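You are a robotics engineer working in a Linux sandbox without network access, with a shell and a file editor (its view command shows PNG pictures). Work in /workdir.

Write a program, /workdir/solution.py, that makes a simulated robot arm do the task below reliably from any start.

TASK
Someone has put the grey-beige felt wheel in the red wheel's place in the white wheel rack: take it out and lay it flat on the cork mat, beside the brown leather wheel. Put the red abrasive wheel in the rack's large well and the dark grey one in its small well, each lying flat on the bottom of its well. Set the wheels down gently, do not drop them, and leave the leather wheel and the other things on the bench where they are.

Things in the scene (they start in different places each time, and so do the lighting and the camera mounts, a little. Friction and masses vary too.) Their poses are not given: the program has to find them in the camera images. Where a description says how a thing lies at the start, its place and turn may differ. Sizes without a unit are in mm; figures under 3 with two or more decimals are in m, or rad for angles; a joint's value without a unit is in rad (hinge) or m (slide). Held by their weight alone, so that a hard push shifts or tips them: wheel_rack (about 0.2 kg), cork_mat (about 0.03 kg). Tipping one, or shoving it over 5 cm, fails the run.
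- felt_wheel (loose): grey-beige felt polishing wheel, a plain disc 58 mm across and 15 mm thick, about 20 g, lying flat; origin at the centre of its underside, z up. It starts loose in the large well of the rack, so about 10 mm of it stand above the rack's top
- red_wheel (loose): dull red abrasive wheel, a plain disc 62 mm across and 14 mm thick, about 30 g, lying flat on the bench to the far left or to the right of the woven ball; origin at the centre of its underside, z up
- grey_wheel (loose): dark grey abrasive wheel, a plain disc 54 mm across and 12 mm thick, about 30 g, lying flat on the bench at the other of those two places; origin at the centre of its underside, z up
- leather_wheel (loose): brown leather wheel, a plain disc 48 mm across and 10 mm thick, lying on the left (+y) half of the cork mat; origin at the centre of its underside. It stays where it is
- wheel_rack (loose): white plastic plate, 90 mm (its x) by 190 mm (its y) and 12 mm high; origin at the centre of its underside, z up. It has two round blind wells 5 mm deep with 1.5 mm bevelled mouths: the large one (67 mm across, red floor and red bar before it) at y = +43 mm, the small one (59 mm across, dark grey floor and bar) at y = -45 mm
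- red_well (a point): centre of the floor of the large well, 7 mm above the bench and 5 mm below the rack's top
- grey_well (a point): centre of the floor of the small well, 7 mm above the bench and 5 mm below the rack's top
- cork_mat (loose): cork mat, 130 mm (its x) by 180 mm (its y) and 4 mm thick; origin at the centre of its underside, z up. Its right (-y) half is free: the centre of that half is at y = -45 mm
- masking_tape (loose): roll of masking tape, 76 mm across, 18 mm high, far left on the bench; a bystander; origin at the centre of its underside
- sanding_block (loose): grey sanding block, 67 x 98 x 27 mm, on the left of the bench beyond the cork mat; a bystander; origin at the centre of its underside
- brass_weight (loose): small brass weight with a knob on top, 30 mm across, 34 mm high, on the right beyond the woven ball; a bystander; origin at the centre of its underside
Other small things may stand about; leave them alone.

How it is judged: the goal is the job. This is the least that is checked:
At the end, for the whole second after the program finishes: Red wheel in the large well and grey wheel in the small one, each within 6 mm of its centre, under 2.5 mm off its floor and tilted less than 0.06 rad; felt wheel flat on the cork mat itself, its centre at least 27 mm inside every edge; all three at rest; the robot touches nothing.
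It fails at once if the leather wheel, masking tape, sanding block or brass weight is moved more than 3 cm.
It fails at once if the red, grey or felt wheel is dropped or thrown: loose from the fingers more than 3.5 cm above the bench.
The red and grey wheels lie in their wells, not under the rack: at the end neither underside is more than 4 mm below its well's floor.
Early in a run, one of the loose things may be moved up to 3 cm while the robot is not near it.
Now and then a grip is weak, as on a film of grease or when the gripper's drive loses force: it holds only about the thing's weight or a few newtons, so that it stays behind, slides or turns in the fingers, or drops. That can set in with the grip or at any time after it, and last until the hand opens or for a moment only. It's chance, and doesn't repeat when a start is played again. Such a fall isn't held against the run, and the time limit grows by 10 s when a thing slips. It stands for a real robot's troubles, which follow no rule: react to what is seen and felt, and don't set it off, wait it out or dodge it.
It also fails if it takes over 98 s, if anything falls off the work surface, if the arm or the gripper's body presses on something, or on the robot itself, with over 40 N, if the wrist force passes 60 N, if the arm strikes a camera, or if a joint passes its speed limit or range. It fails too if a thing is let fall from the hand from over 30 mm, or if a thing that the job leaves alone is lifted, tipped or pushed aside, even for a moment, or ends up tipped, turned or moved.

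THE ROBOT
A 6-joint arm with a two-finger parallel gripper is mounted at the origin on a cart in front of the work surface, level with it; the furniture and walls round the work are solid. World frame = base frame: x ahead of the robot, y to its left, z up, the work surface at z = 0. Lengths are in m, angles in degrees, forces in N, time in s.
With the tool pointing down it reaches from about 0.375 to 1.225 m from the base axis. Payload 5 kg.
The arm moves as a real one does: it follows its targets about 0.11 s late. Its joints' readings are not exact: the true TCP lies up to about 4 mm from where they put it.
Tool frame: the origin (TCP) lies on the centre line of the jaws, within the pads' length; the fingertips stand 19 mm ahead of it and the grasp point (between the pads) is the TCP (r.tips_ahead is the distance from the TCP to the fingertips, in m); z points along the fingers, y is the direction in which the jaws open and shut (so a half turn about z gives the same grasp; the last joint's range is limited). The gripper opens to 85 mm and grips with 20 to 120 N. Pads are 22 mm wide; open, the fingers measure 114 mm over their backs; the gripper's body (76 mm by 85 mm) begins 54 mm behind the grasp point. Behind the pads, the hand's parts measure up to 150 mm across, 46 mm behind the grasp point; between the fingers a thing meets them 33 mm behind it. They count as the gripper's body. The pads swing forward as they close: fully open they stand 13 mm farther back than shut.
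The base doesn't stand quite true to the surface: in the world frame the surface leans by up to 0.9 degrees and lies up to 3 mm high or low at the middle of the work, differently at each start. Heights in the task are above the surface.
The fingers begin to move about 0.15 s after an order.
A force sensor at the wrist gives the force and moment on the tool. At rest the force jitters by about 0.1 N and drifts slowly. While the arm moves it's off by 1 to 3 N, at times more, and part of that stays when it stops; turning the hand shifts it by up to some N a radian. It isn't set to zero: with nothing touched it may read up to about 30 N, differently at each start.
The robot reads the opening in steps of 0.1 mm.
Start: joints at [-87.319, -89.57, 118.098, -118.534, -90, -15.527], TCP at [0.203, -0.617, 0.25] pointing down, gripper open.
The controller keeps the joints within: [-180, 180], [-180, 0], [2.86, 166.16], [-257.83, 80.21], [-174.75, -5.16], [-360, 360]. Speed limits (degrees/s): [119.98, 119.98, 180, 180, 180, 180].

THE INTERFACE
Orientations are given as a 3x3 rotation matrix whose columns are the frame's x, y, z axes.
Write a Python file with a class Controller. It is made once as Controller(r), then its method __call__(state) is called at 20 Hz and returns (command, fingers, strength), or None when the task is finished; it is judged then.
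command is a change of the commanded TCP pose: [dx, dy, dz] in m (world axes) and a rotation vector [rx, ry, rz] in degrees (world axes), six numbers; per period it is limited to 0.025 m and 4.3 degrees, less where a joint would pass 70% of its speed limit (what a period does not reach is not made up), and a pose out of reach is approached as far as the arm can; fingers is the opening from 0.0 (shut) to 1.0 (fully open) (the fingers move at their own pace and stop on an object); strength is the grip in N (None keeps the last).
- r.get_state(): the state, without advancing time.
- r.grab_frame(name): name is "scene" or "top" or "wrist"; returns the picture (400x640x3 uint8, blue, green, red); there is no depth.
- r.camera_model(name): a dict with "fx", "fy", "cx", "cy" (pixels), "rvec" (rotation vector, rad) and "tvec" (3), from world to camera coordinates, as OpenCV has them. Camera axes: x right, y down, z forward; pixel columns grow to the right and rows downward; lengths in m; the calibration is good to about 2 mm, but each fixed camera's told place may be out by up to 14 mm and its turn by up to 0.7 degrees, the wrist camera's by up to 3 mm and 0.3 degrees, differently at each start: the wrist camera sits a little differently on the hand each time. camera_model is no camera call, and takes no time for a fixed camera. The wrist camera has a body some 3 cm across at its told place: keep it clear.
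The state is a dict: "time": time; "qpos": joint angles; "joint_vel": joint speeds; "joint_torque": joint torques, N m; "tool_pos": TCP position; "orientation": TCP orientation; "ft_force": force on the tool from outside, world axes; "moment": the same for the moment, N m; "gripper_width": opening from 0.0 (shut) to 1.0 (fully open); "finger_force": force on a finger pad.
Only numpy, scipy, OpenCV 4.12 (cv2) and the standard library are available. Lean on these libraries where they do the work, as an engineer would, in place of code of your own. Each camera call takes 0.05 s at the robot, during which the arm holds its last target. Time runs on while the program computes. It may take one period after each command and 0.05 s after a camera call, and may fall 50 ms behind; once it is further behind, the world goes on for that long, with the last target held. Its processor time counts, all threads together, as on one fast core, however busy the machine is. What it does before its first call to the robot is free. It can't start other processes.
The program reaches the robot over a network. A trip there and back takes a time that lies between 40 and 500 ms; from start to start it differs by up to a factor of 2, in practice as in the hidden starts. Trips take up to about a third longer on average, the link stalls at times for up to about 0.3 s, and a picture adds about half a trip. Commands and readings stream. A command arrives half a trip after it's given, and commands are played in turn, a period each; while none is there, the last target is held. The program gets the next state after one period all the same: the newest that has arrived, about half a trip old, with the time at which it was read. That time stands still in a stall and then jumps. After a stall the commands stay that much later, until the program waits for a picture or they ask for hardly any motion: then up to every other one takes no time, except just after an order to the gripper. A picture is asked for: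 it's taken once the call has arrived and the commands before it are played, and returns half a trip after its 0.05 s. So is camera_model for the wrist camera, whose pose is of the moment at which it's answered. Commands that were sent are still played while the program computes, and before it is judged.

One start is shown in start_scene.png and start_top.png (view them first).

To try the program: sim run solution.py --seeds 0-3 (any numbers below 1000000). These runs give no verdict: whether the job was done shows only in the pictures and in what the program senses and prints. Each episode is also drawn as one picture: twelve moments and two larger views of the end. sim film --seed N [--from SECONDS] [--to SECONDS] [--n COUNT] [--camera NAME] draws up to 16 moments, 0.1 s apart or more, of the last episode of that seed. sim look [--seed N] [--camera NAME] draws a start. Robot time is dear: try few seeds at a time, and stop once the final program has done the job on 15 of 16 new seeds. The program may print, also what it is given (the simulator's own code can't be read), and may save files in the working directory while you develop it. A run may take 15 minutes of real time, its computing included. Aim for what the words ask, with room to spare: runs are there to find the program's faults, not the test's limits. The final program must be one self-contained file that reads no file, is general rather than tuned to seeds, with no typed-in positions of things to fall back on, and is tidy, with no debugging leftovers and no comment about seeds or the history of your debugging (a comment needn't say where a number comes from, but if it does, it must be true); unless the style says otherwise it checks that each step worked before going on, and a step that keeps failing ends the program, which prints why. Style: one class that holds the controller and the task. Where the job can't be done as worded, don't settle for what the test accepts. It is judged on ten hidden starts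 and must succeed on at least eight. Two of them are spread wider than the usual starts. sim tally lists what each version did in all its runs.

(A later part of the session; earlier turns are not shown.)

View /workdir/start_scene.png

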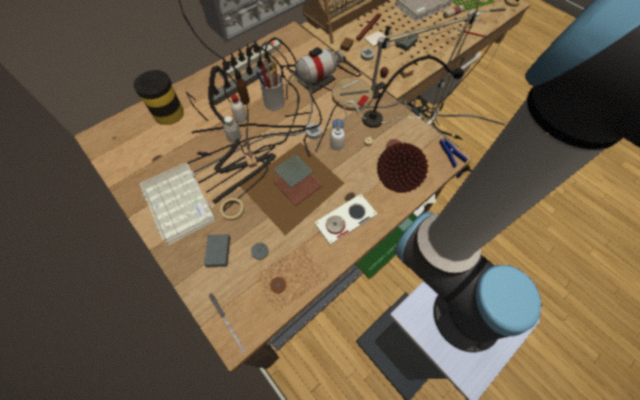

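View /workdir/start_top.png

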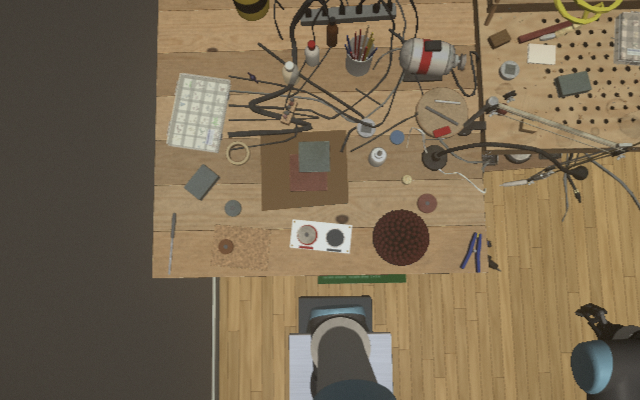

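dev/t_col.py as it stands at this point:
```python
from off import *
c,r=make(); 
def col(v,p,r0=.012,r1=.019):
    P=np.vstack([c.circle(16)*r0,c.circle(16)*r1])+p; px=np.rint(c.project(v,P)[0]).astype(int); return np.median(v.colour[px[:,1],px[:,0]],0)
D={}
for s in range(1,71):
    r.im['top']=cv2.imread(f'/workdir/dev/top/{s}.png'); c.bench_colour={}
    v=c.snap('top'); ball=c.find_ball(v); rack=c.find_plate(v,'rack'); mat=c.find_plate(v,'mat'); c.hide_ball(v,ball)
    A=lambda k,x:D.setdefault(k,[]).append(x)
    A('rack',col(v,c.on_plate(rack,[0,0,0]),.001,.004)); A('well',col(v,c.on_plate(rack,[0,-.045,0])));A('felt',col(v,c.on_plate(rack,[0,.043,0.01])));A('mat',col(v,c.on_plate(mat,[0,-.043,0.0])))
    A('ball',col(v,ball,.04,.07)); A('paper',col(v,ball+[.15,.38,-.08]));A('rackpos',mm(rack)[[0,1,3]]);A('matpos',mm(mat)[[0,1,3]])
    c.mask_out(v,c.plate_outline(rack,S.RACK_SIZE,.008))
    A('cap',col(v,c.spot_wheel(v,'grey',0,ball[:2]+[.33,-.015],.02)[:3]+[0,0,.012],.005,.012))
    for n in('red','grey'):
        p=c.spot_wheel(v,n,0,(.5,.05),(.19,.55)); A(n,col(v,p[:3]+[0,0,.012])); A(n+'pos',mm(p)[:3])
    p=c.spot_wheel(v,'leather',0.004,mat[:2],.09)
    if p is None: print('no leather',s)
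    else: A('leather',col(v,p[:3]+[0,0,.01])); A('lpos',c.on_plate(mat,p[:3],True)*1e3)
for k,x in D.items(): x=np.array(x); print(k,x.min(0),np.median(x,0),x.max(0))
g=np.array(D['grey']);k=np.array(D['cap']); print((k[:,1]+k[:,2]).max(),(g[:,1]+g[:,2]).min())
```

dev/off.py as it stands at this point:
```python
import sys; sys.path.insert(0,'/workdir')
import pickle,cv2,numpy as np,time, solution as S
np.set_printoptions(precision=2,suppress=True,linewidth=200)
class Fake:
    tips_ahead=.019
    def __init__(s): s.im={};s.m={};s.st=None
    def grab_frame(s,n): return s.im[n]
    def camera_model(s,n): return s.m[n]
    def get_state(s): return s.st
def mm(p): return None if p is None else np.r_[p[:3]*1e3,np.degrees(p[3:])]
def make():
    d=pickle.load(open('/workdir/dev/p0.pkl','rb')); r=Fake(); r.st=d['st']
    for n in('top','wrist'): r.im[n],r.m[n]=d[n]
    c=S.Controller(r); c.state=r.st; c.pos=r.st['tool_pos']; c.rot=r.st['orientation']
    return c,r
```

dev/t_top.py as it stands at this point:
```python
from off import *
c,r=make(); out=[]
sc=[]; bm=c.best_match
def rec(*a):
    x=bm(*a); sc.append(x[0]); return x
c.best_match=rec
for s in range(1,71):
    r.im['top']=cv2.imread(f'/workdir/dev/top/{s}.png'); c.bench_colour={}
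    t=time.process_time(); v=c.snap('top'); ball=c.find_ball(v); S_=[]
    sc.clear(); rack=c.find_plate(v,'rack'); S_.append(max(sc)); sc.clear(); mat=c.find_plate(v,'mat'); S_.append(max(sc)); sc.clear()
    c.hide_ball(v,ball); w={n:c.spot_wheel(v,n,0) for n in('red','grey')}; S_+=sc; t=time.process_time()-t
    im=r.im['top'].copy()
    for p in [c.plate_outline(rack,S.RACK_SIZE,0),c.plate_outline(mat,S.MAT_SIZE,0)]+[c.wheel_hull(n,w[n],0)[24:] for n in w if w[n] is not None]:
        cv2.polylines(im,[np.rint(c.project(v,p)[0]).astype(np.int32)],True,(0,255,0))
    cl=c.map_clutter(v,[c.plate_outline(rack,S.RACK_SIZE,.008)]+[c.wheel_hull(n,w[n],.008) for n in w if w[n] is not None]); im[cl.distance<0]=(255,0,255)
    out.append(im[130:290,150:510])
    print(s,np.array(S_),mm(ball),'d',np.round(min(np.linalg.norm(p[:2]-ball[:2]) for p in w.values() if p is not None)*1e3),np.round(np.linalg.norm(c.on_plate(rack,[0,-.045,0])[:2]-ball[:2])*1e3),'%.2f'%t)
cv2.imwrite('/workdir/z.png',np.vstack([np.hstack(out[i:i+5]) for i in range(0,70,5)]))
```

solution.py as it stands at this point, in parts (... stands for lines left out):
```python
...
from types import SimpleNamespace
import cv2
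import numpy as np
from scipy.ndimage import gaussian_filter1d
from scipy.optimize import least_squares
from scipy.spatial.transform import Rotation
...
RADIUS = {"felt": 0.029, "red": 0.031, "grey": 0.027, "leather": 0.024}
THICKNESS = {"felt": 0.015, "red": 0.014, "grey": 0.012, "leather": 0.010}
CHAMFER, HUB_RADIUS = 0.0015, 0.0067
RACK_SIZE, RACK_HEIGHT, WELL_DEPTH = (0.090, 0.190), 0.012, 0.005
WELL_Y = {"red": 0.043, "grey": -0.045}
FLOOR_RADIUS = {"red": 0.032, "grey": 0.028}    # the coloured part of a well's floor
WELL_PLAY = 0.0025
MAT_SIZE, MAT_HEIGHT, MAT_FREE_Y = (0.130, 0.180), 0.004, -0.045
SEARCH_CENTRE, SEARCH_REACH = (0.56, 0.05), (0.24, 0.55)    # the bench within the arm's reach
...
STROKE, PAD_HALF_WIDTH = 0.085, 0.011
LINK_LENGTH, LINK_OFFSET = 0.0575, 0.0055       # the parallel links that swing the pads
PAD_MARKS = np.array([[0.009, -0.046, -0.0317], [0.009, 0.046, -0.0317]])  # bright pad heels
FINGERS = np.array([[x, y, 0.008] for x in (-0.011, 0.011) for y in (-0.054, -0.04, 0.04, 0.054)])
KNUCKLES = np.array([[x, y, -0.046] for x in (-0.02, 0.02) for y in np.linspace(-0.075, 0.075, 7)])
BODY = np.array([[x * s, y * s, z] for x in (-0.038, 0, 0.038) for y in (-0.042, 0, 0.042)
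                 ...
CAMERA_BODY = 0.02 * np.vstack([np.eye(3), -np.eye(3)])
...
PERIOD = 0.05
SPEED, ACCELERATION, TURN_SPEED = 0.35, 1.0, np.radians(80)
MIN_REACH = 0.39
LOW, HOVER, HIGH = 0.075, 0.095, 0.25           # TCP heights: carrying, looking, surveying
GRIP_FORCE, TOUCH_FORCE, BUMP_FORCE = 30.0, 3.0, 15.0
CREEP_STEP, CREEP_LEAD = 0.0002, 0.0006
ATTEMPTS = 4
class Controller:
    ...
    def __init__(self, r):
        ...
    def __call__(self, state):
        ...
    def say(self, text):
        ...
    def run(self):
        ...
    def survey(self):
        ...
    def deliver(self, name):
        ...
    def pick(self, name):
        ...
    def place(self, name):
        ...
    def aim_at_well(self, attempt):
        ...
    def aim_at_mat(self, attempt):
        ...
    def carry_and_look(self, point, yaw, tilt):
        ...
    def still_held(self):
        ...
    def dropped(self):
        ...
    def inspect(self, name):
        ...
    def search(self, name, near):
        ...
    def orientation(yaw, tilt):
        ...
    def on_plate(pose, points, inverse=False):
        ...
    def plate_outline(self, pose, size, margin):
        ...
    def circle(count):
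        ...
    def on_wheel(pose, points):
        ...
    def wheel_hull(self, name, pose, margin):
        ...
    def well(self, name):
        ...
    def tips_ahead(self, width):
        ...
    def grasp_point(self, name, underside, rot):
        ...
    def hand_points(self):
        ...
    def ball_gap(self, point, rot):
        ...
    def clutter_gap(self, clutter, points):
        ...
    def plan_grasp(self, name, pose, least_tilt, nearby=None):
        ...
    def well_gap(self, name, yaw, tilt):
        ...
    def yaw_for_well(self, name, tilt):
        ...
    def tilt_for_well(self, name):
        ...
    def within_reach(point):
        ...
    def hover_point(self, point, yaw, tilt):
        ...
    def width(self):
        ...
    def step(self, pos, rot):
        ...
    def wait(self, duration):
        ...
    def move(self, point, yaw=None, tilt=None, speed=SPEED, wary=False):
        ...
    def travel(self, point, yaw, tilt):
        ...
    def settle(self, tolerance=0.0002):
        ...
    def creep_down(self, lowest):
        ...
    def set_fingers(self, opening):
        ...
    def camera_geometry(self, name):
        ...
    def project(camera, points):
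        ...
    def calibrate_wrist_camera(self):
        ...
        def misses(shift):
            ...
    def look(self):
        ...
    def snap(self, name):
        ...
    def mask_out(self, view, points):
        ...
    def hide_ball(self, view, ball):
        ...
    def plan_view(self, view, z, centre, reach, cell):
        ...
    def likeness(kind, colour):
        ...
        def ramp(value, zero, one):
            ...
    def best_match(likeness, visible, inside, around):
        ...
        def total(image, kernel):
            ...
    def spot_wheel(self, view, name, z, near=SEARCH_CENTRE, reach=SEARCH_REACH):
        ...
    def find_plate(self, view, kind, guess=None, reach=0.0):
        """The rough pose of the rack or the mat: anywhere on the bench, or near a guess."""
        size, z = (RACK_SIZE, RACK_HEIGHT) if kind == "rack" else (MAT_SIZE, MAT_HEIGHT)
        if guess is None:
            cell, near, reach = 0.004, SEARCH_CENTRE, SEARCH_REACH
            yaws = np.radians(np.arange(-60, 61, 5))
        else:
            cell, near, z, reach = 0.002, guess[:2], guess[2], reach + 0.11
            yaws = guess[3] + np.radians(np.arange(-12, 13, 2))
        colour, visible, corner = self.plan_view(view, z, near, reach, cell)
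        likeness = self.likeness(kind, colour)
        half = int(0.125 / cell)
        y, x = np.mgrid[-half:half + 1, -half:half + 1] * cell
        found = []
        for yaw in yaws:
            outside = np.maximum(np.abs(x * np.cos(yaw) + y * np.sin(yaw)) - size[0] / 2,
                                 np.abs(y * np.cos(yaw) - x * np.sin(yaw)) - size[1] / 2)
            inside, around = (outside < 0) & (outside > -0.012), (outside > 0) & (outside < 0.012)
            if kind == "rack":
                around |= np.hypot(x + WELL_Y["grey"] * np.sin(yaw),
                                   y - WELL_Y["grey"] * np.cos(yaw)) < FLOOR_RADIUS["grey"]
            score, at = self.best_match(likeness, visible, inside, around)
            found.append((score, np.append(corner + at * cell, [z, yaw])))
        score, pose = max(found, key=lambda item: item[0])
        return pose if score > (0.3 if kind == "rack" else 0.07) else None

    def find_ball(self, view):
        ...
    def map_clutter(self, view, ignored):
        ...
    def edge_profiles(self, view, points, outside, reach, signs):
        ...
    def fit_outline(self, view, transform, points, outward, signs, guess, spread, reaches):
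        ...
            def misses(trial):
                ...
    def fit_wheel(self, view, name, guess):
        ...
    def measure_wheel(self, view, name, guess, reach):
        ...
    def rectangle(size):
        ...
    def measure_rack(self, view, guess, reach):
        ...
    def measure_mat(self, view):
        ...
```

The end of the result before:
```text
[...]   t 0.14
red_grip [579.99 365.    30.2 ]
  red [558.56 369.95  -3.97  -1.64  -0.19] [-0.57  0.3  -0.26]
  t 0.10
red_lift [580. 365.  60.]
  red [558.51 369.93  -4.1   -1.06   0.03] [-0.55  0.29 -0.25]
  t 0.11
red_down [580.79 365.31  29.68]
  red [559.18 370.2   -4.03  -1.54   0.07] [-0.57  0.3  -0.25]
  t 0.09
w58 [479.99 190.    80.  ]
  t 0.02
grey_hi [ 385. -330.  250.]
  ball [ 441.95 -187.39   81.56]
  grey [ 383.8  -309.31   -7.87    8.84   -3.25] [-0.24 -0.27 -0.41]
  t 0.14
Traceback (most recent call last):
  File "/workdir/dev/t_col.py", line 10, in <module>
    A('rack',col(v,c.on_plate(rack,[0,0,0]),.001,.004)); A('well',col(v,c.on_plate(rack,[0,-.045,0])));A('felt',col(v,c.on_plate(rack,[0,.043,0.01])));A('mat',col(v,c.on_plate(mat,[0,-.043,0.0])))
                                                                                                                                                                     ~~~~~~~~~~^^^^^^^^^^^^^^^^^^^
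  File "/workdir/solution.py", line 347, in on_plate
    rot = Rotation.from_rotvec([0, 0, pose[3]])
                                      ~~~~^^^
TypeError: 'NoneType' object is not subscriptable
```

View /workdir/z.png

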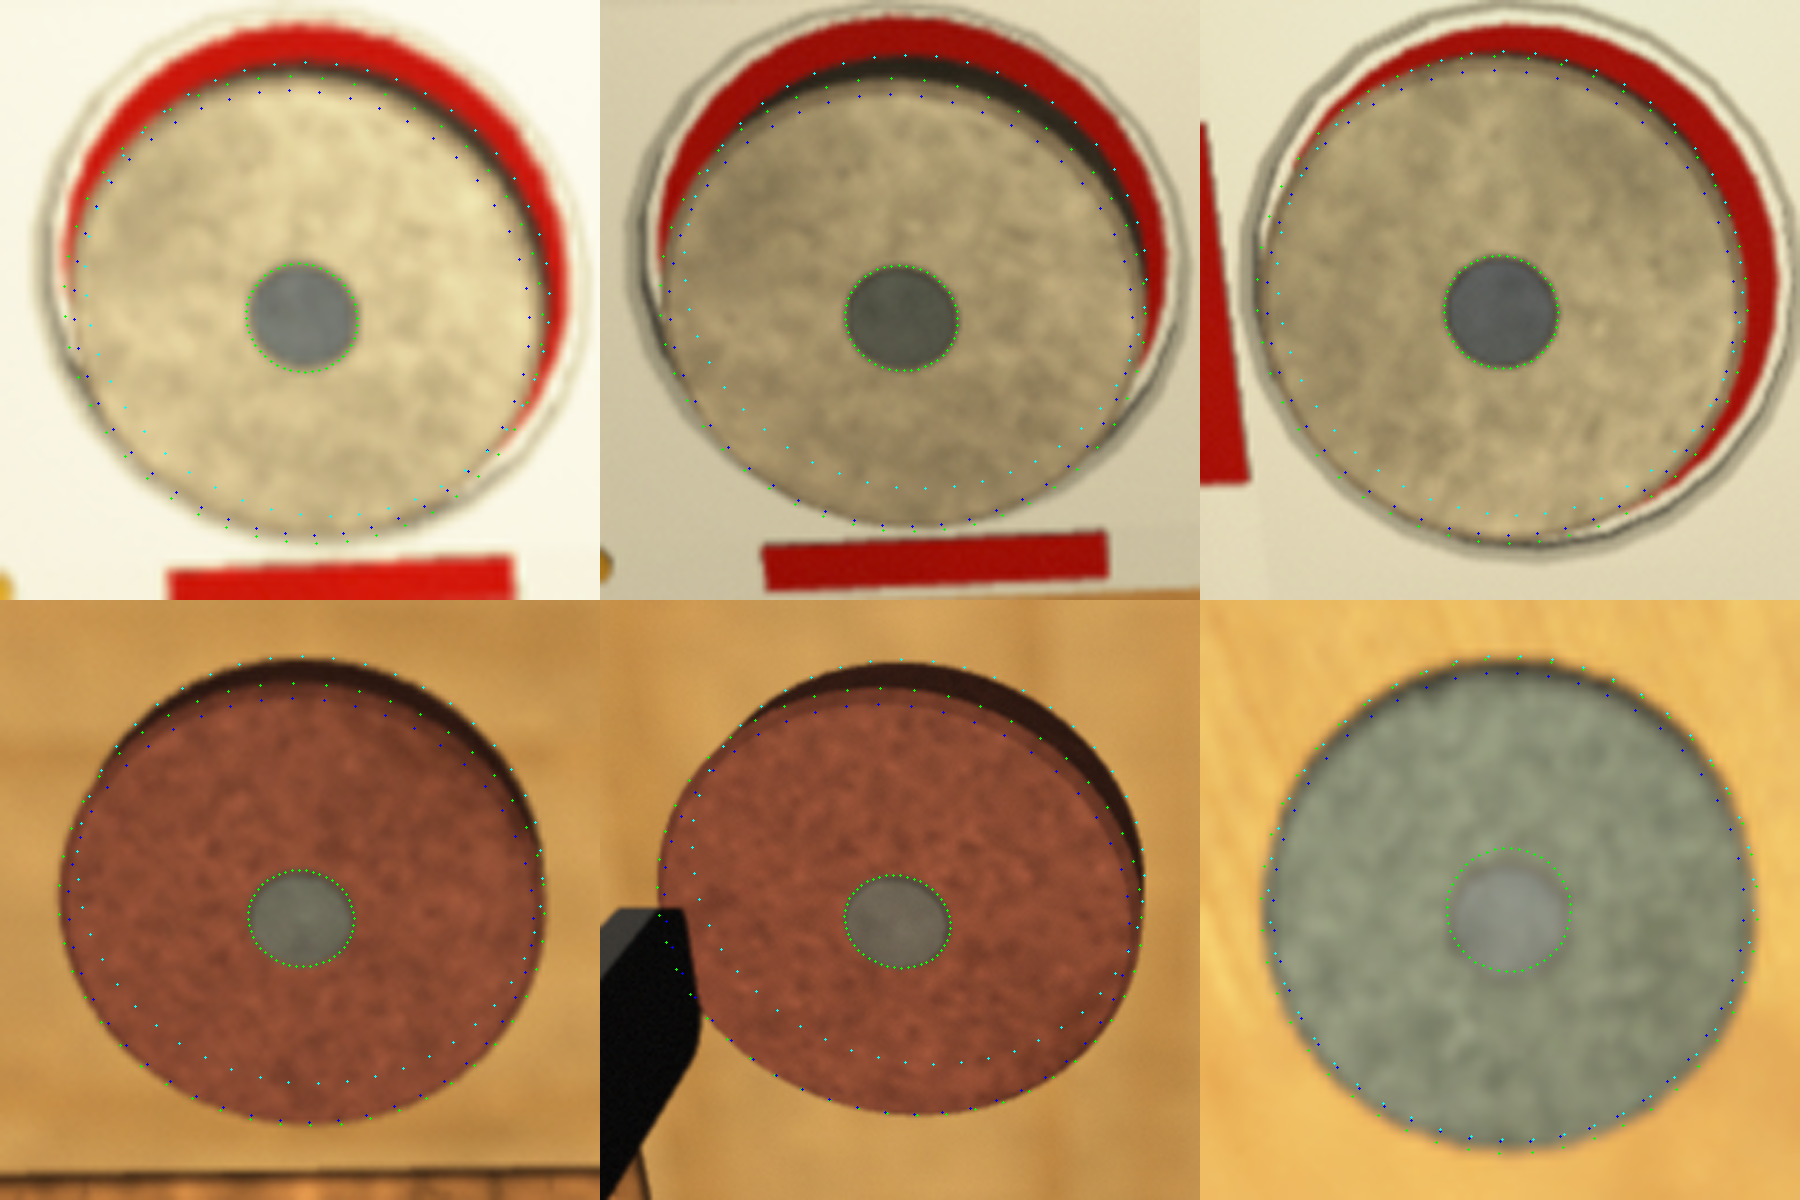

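```bash
cd /workdir; sed -i 's/else 0.07) else None/else 0.04) else None/' solution.py; cd dev; python3 t_col.py; sed -i 's/    c.hide_ball(v,ball); w=/    c.hide_ball(v,ball); c.mask_out(v,c.plate_outline(rack,S.RACK_SIZE,.008)); w=/; s/; im\[cl.distance<0\]=(255,0,255)//' t_top.py;  python3 t_top.py | awk '{printf "%s %s %s %s %s | ",$1,$2,$3,$4,$5}'
cat > t_cal.py <<'E'
from off import *
c,r=make()
ls=S.least_squares
def spy(f,*a,**k):
    x=ls(f,*a,**k); print('  shift',x.x*1e3,'res',x.fun); spy.f=f; return x
S.least_squares=spy
c.calibrate_wrist_camera()
m=r.m['wrist']; told=c.rot.T@(c.camera_geometry('wrist').centre-c.pos)
marks=c.project(c.camera,S.PAD_MARKS)[0]-spy.f(c.camera.centre-told).reshape(2,2)
print(marks)
# true offset from yaw 0/90 pairs: measured = true - Rz*(e)
for d in ((453.79-451.87,.08-1.12),(564.59-561.96,369.38-371.38)):
    A=c.orientation(np.pi/2,0)[:2,:2]-c.orientation(0,0)[:2,:2]; print('e',np.linalg.solve(A,-np.array(d)))
for s in range(1,13):
    r.im['wrist']=cv2.imread(f'wr/{s}.png'); c.calibrate_wrist_camera()
E
python3 t_cal.py
```

View /workdir/z.png

```text
no leather 10
no leather 23
no leather 28
no leather 32
no leather 46
rack [ 0.38 -0.25 -0.32] [ 0.5  -0.18 -0.28] [ 0.57 -0.11 -0.13]
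well [-0.74 -0.3  -0.46] [-0.59 -0.21 -0.35] [-0.45 -0.13 -0.27]
felt [ 0.06 -0.17 -0.22] [ 0.08 -0.13 -0.18] [ 0.16 -0.12 -0.15]
mat [-0.3  -0.55 -0.06] [-0.11  0.06  0.02] [0.03 0.1  0.18]
ball [-1.62  0.14 -0.27] [-1.49  0.48 -0.18] [-0.87  0.56 -0.05]
paper [-0.51  0.04  0.02] [-0.44  0.06  0.08] [-0.36  0.12  0.13]
rackpos [392. -20. -15.] [428.  68.  -5.] [468. 184.  15.]
matpos [ 320. -432.  -20.] [420. 368.   0.] [796. 416.  20.]
cap [-0.23 -0.41 -0.52] [-0.21 -0.37 -0.46] [-0.14 -0.29 -0.4 ]
red [-0.54  0.11 -0.19] [-0.52  0.19 -0.15] [-0.35  0.2  -0.1 ]
redpos [ 375. -432.    0.] [ 567.  -226.5    0. ] [652.5 436.5   0. ]
grey [-0.29 -0.26 -0.28] [-0.26 -0.23 -0.24] [-0.19 -0.18 -0.21]
greypos [ 385. -443.    0.] [559.  263.5   0. ] [641.5 413.5   0. ]
leather [-0.57  0.13  0.03] [-0.54  0.16  0.06] [-0.45  0.18  0.08]
lpos [-19.21  40.68   0.  ] [-1.22 47.16  0.  ] [22.51 55.62  0.  ]
-0.7181914 -0.5120646
1 [0.74 0.12 0.91 0.84] | 2 [0.75 0.21 0.93 0.85] | 3 [0.73 0.22 0.93 0.88] | 4 [0.71 0.16 0.94 0.84] | 5 [0.77 0.12 0.93 0.89] | 6 [0.78 0.08 0.91 0.93] | 7 [0.7 0.11 0.9 0.91] | 8 [0.76 0.08 0.95 0.87] | 9 [0.76 0.13 0.94 0.88] | 10 [0.79 0.07 0.92 0.89] | 11 [0.74 0.09 0.92 0.85] | 12 [0.76 0.26 0.92 0.9 | 13 [0.71 0.16 0.92 0.86] | 14 [0.73 0.09 0.92 0.88] | 15 [0.7 0.19 0.92 0.85] | 16 [0.77 0.17 0.95 0.91] | 17 [0.75 0.18 0.94 0.86] | 18 [0.73 0.16 0.91 0.89] | 19 [0.73 0.07 0.93 0.89] | 20 [0.74 0.22 0.82 0.81] | 21 [0.77 0.16 0.92 0.9 | 22 [0.75 0.13 0.93 0.9 | 23 [0.74 0.09 0.9 0.9 | 24 [0.76 0.1 0.94 0.84] | 25 [0.79 0.22 0.91 0.88] | 26 [0.74 0.14 0.93 0.87] | 27 [0.77 0.1 0.93 0.89] | 28 [0.75 0.08 0.92 0.81] | 29 [0.73 0.2 0.93 0.88] | 30 [0.73 0.08 0.95 0.92] | 31 [0.73 0.14 0.94 0.88] | 32 [0.75 0.09 0.94 0.87] | 33 [0.71 0.16 0.94 0.89] | 34 [0.76 0.15 0.93 0.94] | 35 [0.72 0.17 0.92 0.93] | 36 [0.75 0.09 0.93 0.9 | 37 [0.78 0.18 0.93 0.9 | 38 [0.73 0.13 0.94 0.85] | 39 [0.78 0.2 0.93 0.88] | 40 [0.73 0.25 0.93 0.92] | 41 [0.72 0.1 0.84 0.88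] | 42 [0.73 0.22 0.93 0.91] | 43 [0.73 0.14 0.94 0.86] | 44 [0.75 0.12 0.93 0.85] | 45 [0.75 0.12 0.93 0.79] | 46 [0.73 0.08 0.93 0.86] | 47 [0.71 0.18 0.94 0.82] | 48 [0.78 0.2 0.95 0.87] | 49 [0.73 0.07 0.93 0.89] | 50 [0.73 0.23 0.93 0.85] | 51 [0.72 0.23 0.94 0.8 | 52 [0.76 0.14 0.93 0.89] | 53 [0.77 0.13 0.93 0.85] | 54 [0.72 0.18 0.91 0.92] | 55 [0.69 0.17 0.95 0.83] | 56 [0.73 0.13 0.93 0.86] | 57 [0.77 0.15 0.93 0.88] | 58 [0.77 0.15 0.92 0.92] | 59 [0.76 0.15 0.9 0.91] | 60 [0.73 0.16 0.91 0.9 | 61 [0.74 0.18 0.91 0.82] | 62 [0.73 0.17 0.93 0.87] | 63 [0.76 0.09 0.94 0.91] | 64 [0.74 0.28 0.92 0.91] | 65 [0.73 0.17 0.91 0.87] | 66 [0.74 0.2 0.85 0.89] | 67 [0.75 0.16 0.93 0.92] | 68 [0.73 0.18 0.92 0.91] | 69 [0.74 0.12 0.93 0.91] | 70 [0.75 0.2 0.93 0.93] |   shift [ 0.74 -0.67  0.7 ] res [-0.   -0.64  0.    0.64]
[[ 91.1  348.83]
 [426.05 347.3 ]]
e [ 1.48 -0.44]
e [ 2.31 -0.31]
  shift [2.13 1.48 0.01] res [-0.   -0.75  0.    0.75]
  shift [ 3.3  -0.86 -0.97] res [ 0.    0.33 -0.   -0.33]
  shift [ 0.74 -0.67  0.71] res [-0.   -0.65  0.    0.65]
  shift [ 0.72 -0.56 -3.04] res [-0.   -0.94  0.    0.94]
  shift [-0.93 -1.24 -2.09] res [-0.   -0.03  0.    0.03]
  shift [ 0.97 -1.49  1.62] res [-0.   -0.73  0.    0.73]
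  shift [1.15 0.36 0.03] res [-0.   -0.68  0.    0.68]
  shift [ 1.72  0.6  -0.01] res [ 0.    0.27 -0.   -0.27]
  shift [ 1.14 -1.71  0.17] res [-0.   -0.33  0.    0.33]
  shift [ 2.82  1.32 -1.86] res [-0.   -0.83  0.    0.83]
  shift [ 3.49 -1.27 -1.62] res [ 0.    0.14 -0.   -0.14]
  shift [-0.1  -0.37  1.31] res [-0.   -0.44  0.    0.44]
```

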